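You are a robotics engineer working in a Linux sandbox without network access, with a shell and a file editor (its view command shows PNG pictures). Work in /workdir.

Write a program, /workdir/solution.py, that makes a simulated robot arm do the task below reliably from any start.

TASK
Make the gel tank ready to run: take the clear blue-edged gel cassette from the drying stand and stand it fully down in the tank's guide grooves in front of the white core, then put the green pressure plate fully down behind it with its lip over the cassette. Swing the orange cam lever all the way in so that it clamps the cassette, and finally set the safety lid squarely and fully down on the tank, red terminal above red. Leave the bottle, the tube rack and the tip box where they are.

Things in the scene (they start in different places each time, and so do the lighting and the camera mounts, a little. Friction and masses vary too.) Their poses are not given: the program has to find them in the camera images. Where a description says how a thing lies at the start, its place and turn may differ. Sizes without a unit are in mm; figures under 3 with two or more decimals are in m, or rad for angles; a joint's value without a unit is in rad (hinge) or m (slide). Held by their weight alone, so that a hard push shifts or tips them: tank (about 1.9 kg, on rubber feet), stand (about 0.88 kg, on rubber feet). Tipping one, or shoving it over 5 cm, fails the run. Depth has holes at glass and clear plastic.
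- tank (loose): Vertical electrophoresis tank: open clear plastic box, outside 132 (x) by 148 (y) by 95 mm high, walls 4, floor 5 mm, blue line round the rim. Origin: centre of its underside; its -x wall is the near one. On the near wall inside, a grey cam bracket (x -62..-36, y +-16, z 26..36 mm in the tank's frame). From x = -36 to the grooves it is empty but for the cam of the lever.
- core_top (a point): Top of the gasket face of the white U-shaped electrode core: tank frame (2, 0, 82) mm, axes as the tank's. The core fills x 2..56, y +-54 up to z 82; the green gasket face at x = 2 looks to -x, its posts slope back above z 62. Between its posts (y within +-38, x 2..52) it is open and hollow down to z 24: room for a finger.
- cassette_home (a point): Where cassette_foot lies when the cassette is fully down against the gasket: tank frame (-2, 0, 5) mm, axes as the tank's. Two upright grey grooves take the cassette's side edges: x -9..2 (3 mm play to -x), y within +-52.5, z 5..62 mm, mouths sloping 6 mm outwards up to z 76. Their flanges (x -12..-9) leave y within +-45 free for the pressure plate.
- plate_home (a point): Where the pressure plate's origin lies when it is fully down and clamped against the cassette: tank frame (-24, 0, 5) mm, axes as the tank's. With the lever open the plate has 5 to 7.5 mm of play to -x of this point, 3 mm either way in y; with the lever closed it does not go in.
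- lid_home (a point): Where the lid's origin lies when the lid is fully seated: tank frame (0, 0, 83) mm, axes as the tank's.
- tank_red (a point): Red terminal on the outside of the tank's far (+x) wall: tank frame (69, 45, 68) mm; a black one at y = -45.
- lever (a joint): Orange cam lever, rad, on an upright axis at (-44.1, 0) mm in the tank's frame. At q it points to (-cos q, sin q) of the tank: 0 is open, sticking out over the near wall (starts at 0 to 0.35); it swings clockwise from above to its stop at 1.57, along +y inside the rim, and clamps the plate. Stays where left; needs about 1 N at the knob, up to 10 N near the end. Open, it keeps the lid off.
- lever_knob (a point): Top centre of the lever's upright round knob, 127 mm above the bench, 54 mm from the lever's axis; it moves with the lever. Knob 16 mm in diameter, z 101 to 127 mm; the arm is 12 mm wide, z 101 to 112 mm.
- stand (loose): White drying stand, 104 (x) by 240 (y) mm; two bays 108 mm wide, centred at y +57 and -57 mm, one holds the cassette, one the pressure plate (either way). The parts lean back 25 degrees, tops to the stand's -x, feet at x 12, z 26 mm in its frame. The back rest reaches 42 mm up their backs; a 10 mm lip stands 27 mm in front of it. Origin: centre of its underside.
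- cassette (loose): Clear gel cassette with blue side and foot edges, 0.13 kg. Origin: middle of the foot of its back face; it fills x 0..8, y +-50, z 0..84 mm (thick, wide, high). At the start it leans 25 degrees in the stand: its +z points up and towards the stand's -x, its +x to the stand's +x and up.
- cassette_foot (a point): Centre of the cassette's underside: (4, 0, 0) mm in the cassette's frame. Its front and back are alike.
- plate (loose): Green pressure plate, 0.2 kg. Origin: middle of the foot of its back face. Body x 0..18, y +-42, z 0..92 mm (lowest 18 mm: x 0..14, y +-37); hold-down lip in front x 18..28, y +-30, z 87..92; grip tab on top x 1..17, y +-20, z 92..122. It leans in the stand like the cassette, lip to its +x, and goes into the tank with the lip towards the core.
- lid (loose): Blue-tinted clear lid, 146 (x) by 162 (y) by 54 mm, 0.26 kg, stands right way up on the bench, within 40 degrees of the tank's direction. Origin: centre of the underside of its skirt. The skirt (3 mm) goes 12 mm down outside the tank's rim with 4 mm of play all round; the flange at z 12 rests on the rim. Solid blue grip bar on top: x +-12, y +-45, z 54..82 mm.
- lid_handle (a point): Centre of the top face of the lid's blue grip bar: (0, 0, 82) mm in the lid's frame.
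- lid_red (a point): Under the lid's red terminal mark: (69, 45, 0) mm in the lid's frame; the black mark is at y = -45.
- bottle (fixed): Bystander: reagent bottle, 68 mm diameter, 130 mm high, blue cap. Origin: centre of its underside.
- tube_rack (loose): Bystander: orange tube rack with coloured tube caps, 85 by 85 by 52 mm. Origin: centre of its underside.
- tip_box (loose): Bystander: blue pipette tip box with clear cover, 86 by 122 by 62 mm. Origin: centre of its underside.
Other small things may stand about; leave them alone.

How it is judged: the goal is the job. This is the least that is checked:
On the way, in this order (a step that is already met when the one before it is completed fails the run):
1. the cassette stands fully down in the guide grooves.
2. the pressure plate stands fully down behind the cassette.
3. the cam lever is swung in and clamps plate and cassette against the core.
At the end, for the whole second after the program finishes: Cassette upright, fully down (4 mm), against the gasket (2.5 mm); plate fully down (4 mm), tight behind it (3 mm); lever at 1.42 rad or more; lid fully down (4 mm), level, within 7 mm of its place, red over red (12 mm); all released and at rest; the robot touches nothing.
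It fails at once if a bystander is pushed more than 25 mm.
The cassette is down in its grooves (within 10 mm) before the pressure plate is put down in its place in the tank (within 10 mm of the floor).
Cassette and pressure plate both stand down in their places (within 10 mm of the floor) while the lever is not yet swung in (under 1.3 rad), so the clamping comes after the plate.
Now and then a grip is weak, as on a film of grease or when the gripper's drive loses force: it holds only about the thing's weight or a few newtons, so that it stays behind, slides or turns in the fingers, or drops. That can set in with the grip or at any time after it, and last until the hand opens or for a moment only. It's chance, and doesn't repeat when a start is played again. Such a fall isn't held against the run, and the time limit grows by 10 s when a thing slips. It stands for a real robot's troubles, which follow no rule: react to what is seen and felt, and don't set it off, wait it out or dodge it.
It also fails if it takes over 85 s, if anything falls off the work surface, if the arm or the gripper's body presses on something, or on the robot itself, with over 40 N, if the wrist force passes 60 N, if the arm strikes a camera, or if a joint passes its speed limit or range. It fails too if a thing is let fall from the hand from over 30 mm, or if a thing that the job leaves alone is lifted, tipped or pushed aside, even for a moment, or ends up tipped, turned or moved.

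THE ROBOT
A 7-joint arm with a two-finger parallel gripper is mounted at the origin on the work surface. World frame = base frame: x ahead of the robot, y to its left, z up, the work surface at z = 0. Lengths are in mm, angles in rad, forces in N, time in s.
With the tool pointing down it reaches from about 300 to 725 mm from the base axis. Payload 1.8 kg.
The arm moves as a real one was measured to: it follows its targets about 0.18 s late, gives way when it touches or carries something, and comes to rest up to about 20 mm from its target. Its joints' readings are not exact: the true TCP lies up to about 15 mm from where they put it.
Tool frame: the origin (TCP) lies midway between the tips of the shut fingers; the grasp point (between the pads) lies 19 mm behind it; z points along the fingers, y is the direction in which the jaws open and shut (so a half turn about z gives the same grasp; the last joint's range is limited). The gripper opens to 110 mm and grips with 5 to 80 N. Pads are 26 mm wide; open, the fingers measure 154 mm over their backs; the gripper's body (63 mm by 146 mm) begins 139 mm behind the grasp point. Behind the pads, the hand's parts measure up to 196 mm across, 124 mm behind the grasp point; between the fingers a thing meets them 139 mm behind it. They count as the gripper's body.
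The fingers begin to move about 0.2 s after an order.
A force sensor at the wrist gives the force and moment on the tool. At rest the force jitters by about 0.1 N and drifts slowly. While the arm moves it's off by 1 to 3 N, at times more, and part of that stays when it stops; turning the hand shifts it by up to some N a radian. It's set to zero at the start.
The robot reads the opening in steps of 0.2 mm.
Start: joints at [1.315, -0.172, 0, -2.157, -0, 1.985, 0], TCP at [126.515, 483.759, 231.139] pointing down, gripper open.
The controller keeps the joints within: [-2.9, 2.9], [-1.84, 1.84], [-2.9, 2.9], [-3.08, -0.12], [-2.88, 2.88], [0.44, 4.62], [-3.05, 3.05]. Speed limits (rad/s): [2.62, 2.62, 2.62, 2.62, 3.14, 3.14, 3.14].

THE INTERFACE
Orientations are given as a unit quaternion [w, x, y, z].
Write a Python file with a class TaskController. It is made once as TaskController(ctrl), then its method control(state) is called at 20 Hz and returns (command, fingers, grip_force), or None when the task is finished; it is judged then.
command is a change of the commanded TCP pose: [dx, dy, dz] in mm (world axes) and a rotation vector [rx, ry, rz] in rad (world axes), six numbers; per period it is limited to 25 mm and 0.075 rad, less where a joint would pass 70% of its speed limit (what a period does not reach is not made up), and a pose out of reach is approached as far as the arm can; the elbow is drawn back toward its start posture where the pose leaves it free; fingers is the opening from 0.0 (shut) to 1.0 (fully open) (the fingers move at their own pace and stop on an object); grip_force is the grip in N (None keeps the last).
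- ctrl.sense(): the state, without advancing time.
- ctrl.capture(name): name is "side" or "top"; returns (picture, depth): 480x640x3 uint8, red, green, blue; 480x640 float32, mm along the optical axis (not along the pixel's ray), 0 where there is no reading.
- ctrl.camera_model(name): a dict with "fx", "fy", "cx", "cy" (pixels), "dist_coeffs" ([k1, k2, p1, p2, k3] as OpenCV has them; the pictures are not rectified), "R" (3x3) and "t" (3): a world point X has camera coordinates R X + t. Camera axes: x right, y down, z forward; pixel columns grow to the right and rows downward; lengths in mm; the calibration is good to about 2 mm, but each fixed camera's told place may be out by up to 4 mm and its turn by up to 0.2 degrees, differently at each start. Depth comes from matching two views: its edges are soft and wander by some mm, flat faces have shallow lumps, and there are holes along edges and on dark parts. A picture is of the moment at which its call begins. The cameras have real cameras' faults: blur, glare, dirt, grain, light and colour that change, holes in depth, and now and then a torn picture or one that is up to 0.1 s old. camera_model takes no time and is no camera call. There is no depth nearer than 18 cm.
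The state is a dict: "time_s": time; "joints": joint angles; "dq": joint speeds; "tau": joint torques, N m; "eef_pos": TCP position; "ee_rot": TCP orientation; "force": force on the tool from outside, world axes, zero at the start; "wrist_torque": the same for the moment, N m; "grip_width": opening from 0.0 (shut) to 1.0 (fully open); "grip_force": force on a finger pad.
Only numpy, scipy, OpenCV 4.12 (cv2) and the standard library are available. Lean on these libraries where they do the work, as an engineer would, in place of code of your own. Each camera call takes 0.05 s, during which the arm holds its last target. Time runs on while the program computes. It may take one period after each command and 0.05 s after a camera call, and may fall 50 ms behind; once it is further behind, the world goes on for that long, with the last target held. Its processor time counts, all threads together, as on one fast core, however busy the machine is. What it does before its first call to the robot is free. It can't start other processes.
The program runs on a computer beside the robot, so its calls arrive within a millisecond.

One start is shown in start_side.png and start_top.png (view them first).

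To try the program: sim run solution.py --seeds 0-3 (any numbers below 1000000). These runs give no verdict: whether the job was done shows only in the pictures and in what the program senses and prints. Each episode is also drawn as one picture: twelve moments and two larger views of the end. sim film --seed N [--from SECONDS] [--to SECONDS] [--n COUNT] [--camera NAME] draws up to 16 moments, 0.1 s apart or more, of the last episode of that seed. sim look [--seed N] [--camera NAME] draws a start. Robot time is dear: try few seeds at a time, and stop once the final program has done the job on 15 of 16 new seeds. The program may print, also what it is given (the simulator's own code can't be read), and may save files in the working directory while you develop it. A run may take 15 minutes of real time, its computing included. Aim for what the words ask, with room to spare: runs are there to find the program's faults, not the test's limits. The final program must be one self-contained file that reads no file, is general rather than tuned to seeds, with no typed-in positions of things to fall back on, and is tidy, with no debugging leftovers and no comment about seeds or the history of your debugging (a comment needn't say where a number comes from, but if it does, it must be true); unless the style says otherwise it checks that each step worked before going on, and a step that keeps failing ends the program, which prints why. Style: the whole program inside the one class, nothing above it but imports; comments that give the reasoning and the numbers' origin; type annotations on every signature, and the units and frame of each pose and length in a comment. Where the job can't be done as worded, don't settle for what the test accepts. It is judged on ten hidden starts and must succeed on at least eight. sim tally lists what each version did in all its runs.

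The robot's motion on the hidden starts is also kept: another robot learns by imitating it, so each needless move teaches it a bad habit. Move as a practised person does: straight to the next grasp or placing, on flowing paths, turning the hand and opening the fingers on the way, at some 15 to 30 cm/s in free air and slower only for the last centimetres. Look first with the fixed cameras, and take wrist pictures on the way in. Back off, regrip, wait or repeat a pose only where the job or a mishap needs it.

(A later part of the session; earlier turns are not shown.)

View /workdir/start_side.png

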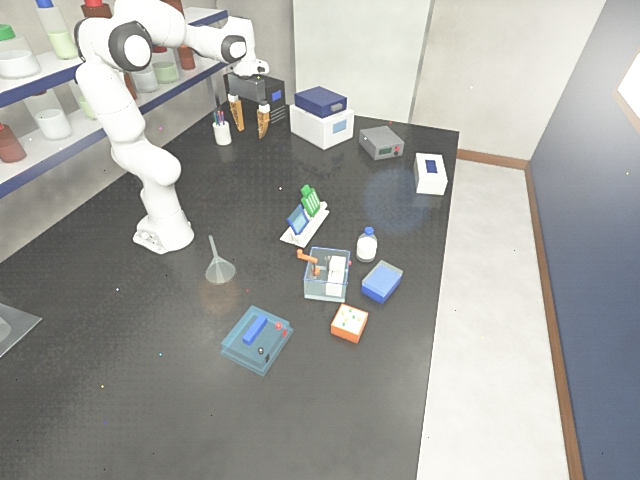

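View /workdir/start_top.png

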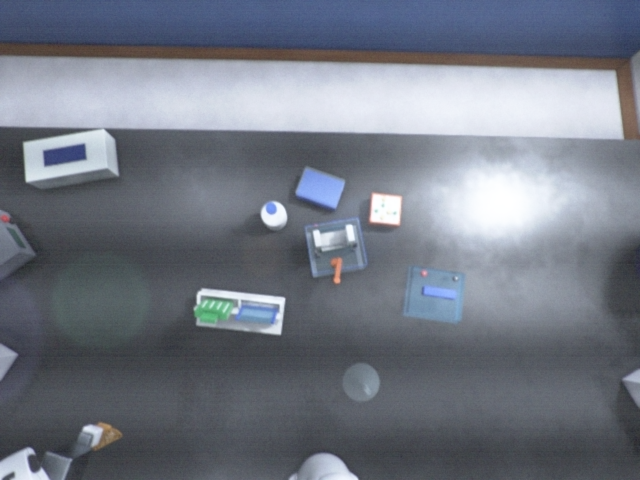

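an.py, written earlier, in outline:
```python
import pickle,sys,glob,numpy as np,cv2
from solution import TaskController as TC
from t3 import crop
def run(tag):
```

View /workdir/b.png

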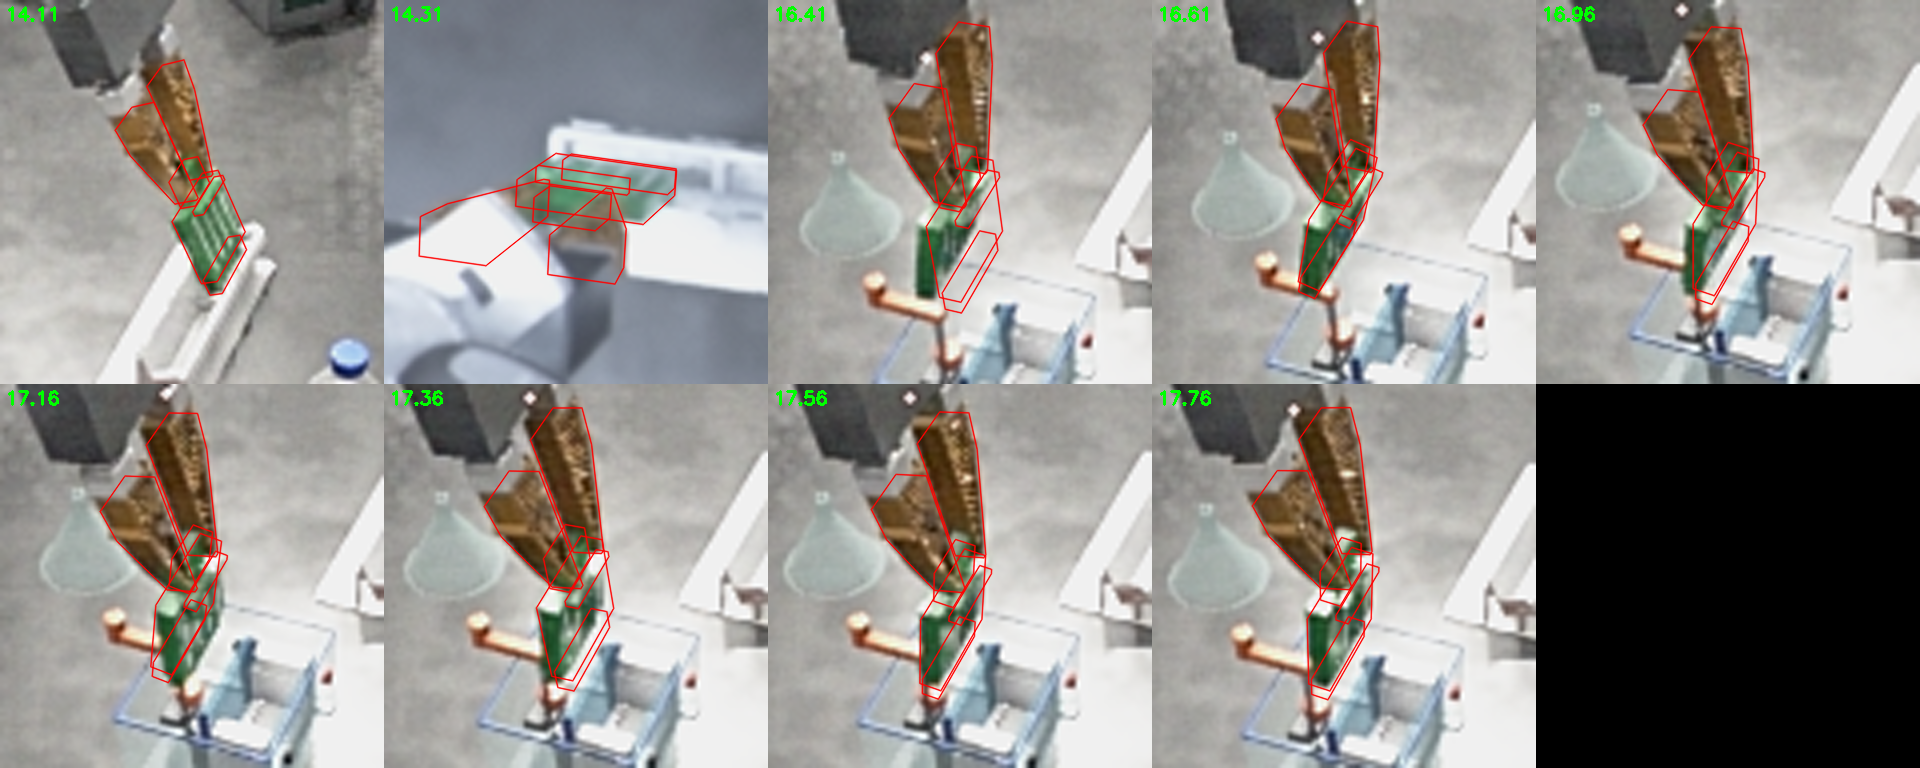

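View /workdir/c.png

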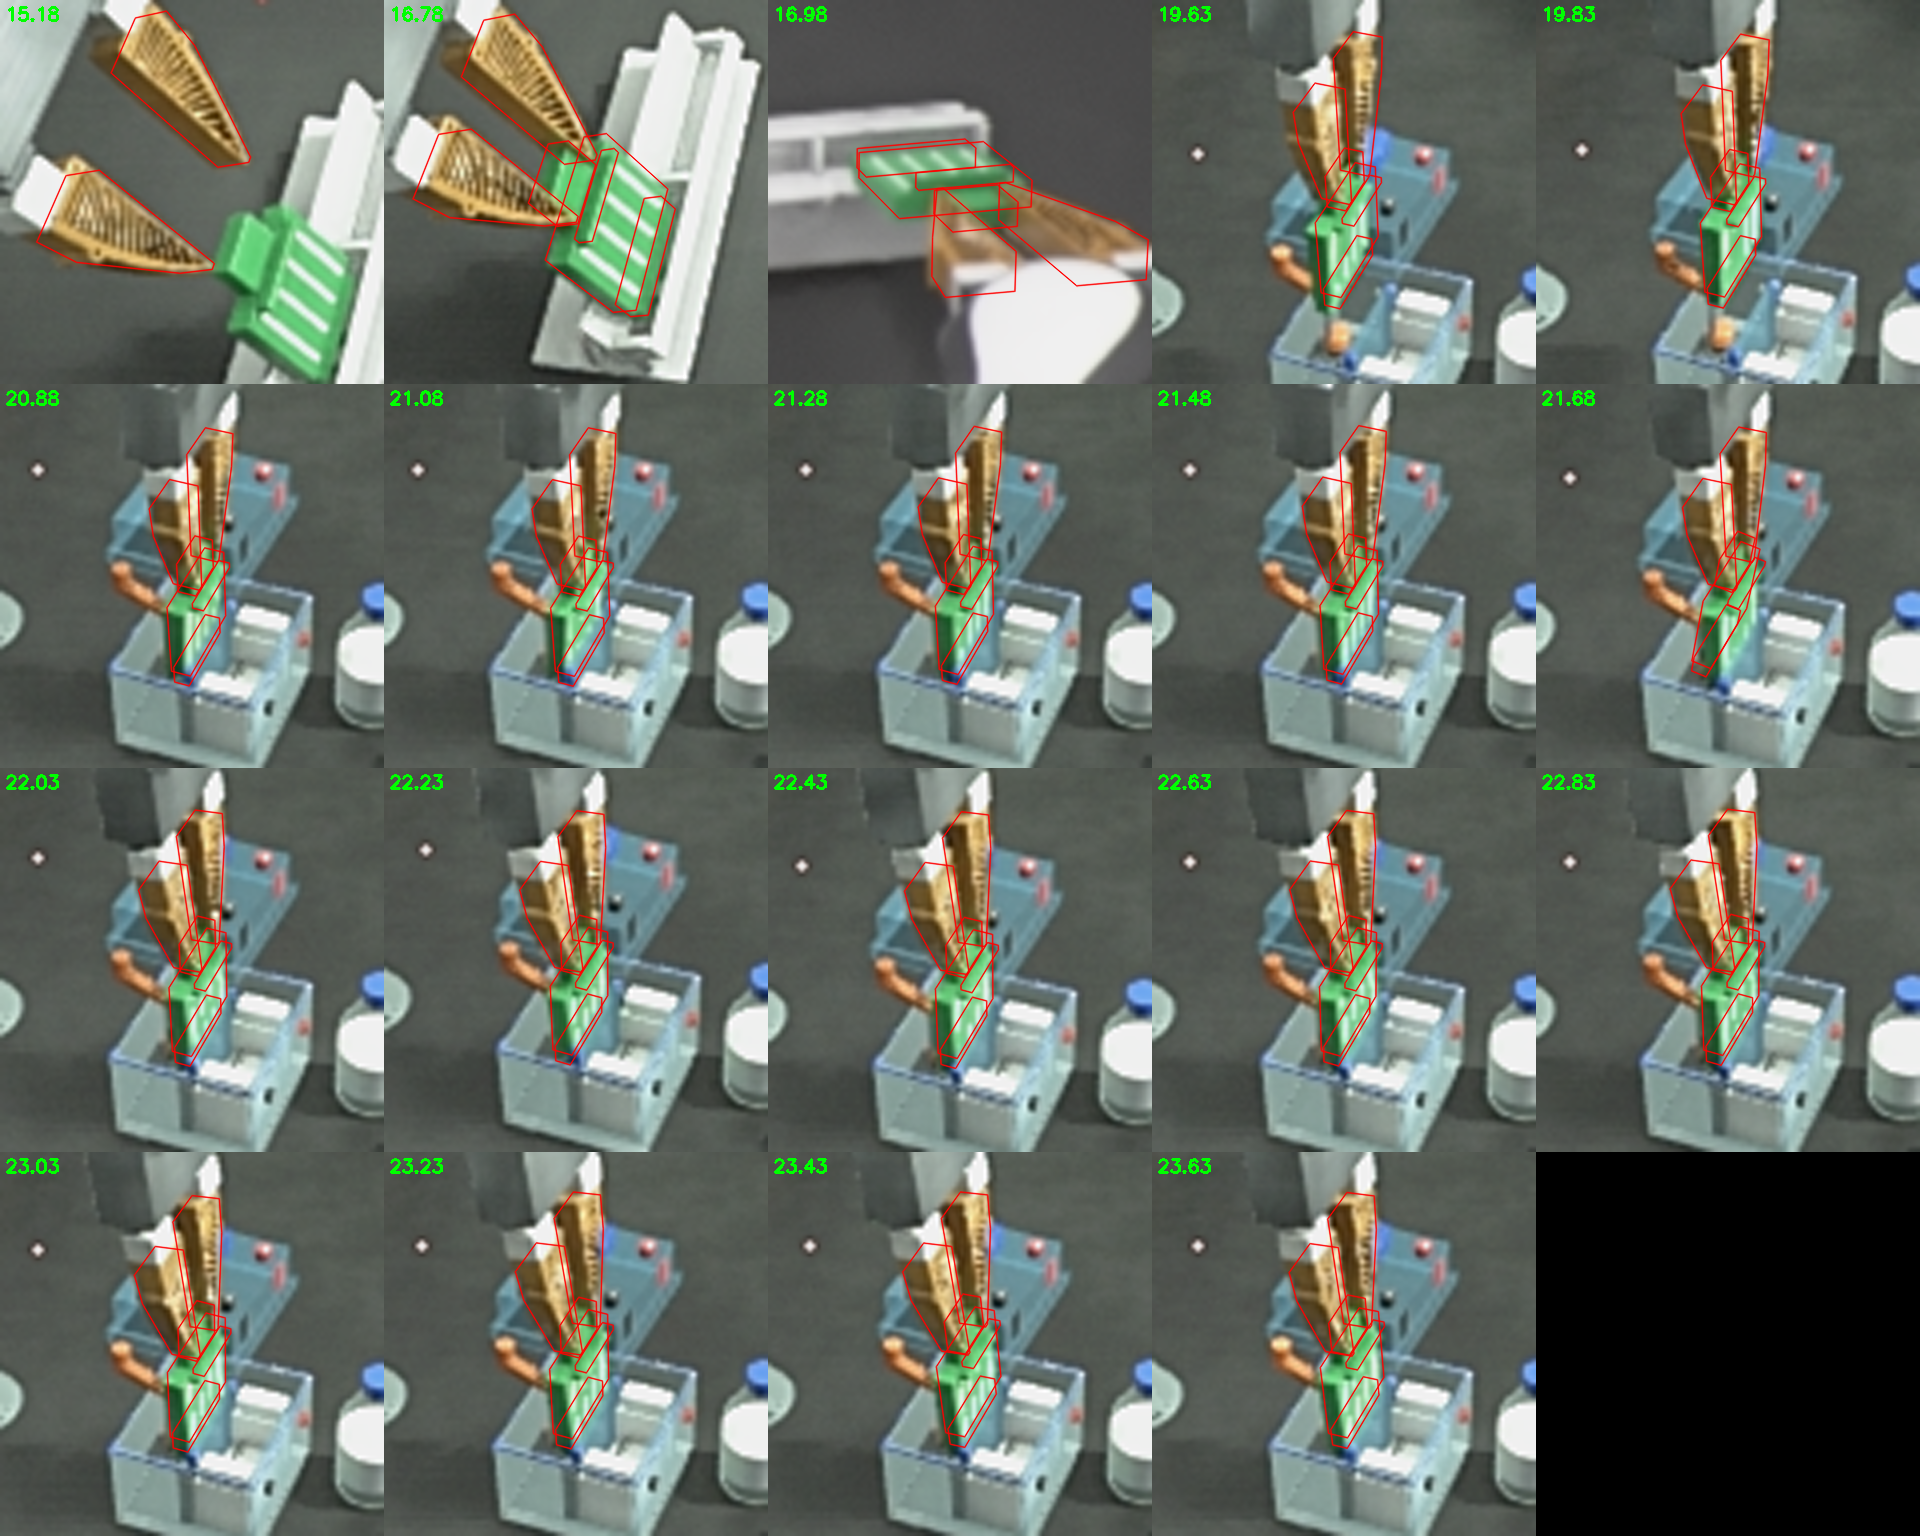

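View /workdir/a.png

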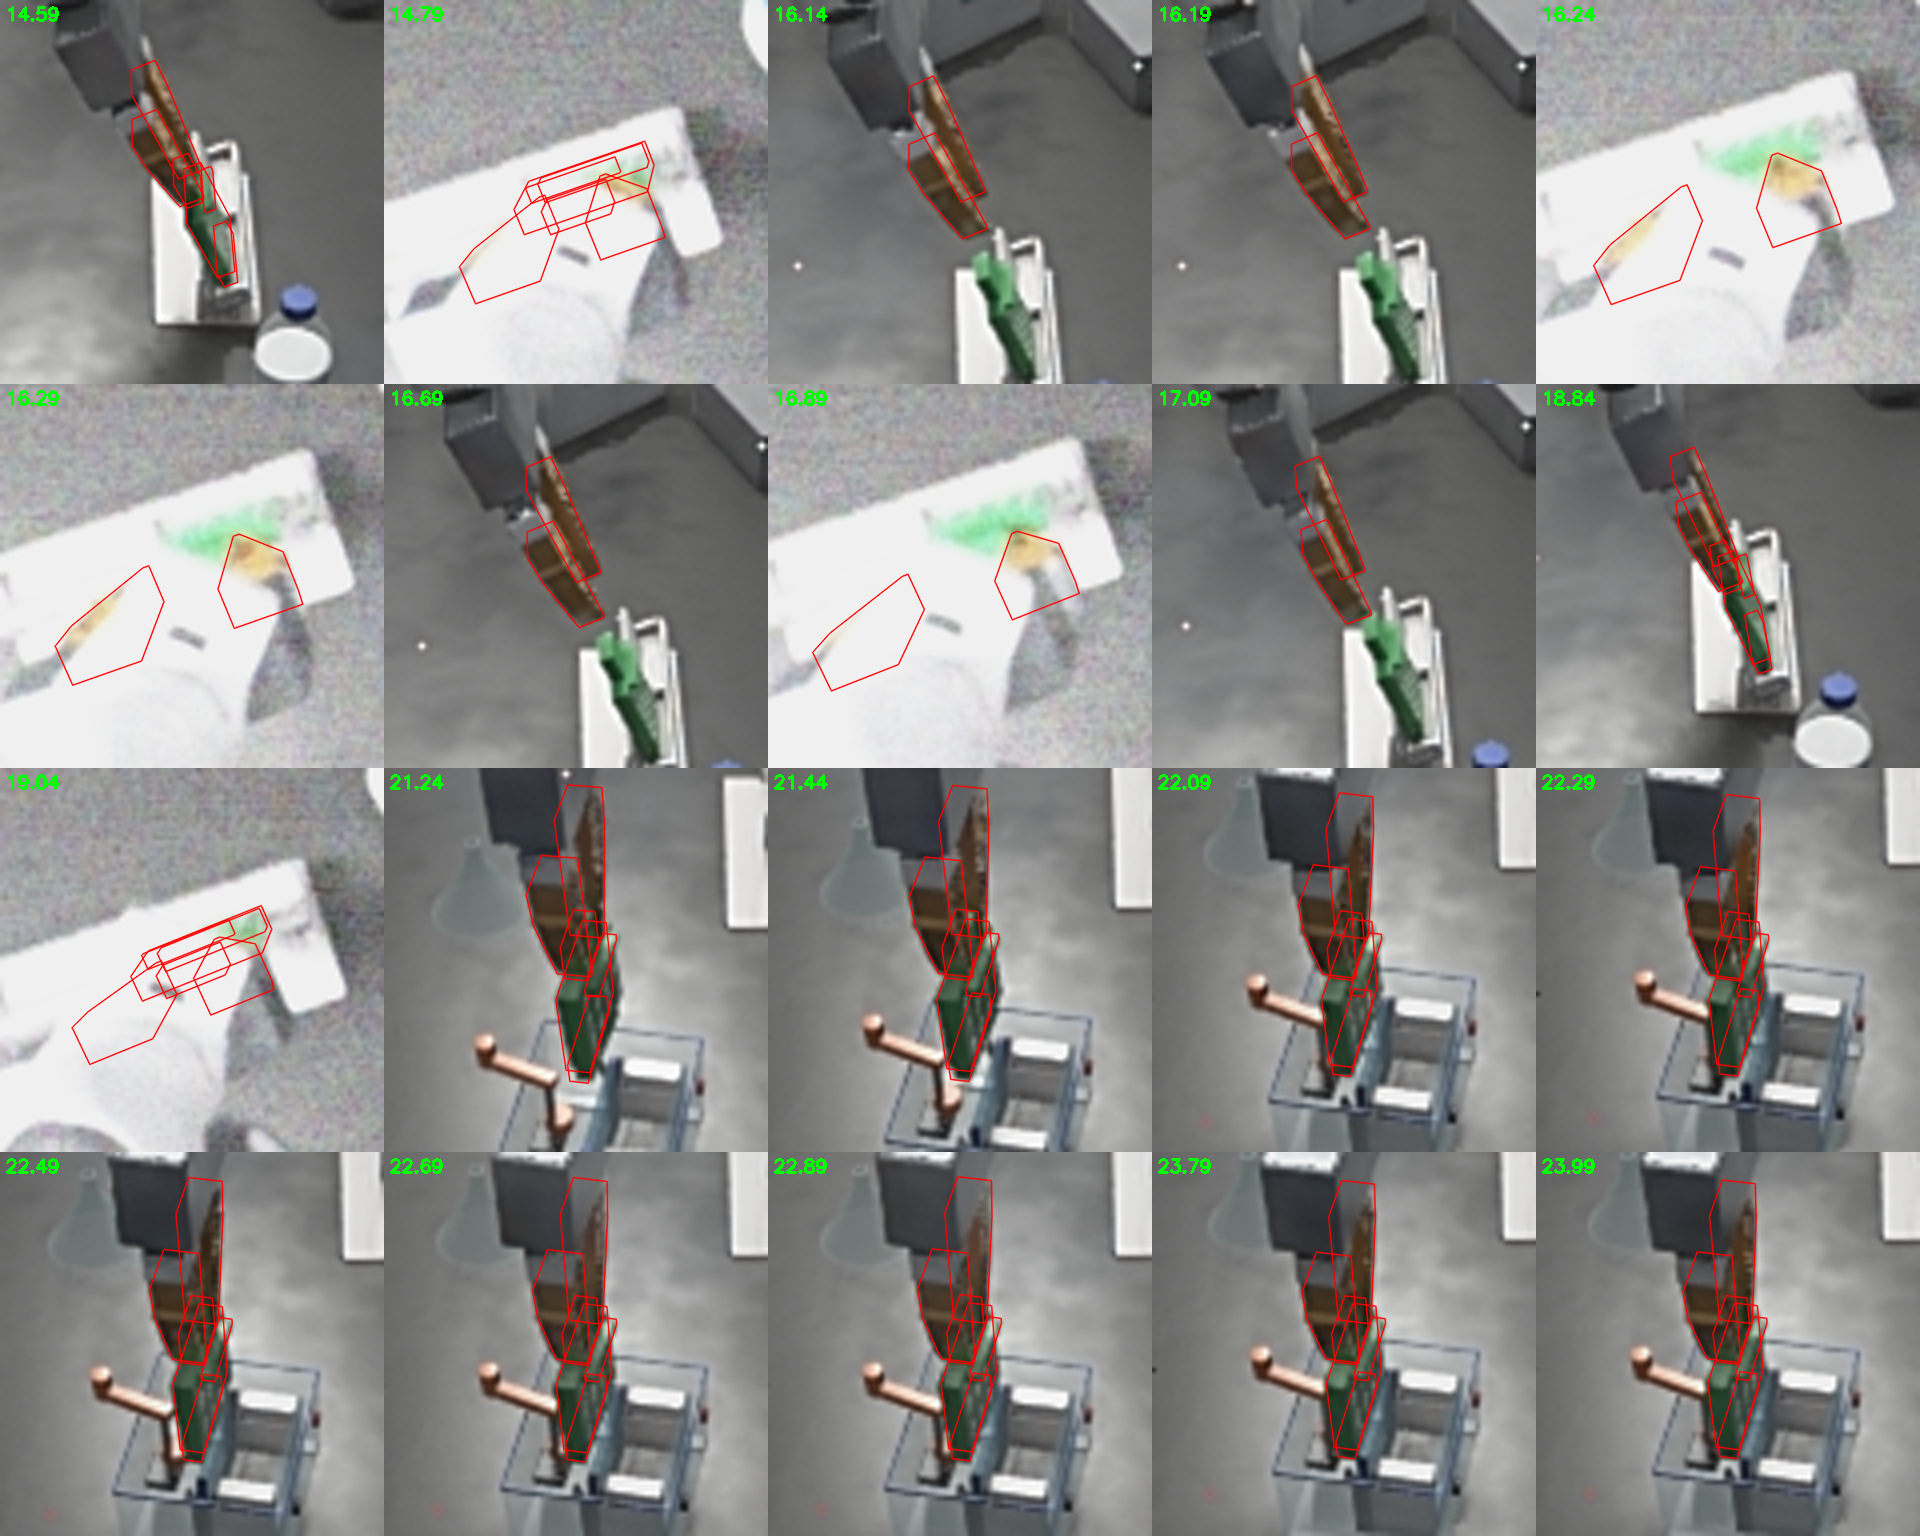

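```bash
cd /workdir; cat > dips.py <<'E'
from an import *
import os,itertools
for tag in (sys.argv[1:] or sorted(os.listdir('runs'))):
    L=pickle.load(open(f'runs/{tag}/log.pkl','rb'))['log']
    for h,g in itertools.groupby(L,lambda l:l['held']):
        g=list(g)
        if not h: continue
        G=np.array([l['st']['grip_force'] for l in g]); W=np.array([l['st']['grip_width']*110 for l in g]); T=np.array([l['st']['time_s'] for l in g])-g[0]['st']['time_s']
        if G.min()<38 or np.ptp(W)>.3: print(tag,h,'t0 %.1f'%g[0]['st']['time_s'],'dur %.1f'%T[-1],'w',W[0].round(1),W[-1].round(1),'dip',[(round(t,2),round(x)) for t,x in zip(T.tolist(),G.tolist()) if x<38][:9],'wchg',T[np.flatnonzero(abs(np.diff(W))>.1)+1].round(2).tolist()[:8])
        else: print(tag,h,'ok',W[0].round(1))
E
python3 dips.py | grep -v ok; python3 dips.py | grep ok | cut -d' ' -f2- | sort | uniq -c
cat > hub.py <<'E'
from an import *
ims=[]
for tag in('292120','780193','489350','501726'):
    d,t=run(tag); S=shots(tag)
    for c in('side','top'):
        rgb=np.mean([s['rgb'] for s in S[:6] if s['cam']==c],0).astype(np.uint8); P=t.lever_pose(S[7]['lever']); ims.append(crop(t,rgb,c,t.apply(P,[-15,0,85]),t.solids('lever',P)[:1],22,11))
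cv2.imwrite('a.png',np.vstack([np.hstack(ims[::2]),np.hstack(ims[1::2])]))
E
python3 hub.py
```

View /workdir/a.png

```text
292120 plate t0 16.2 dur 14.6 w 37.3 35.6 dip [(0.35, 19), (0.4, 13), (0.45, 13), (0.5, 12)] wchg [0.4, 0.6, 0.65]
455181 plate t0 13.6 dur 6.8 w 37.6 36.6 dip [] wchg [0.8, 1.1, 3.35]
501726 plate t0 14.7 dur 0.8 w 37.3 15.7 dip [(0.15, 30), (0.2, 9), (0.25, 7), (0.3, 7), (0.35, 7), (0.4, 7), (0.45, 7), (0.5, 7), (0.6, 7)] wchg [0.15, 0.2, 0.25, 0.6, 0.65, 0.7, 0.8]
501726 plate t0 19.0 dur 5.2 w 35.3 34.6 dip [(0.6, 18)] wchg [0.6, 0.65]
508160 plate t0 14.0 dur 0.8 w 37.6 34.6 dip [(0.15, 30), (0.2, 9), (0.25, 8), (0.3, 8), (0.35, 8), (0.4, 8), (0.45, 8), (0.5, 8), (0.6, 8)] wchg [0.15, 0.2, 0.25, 0.6, 0.65, 0.7, 0.8]
621857 cassette t0 3.9 dur 5.4 w 5.7 5.0 dip [] wchg [0.15]
      7 cassette ok 5.7
      4 cassette ok 6.0
      1 lid ok 20.9
      1 lid ok 21.2
      7 lid ok 21.7
      1 plate ok 36.3
      1 plate ok 36.8
      2 plate ok 37.3
      5 plate ok 37.6
```

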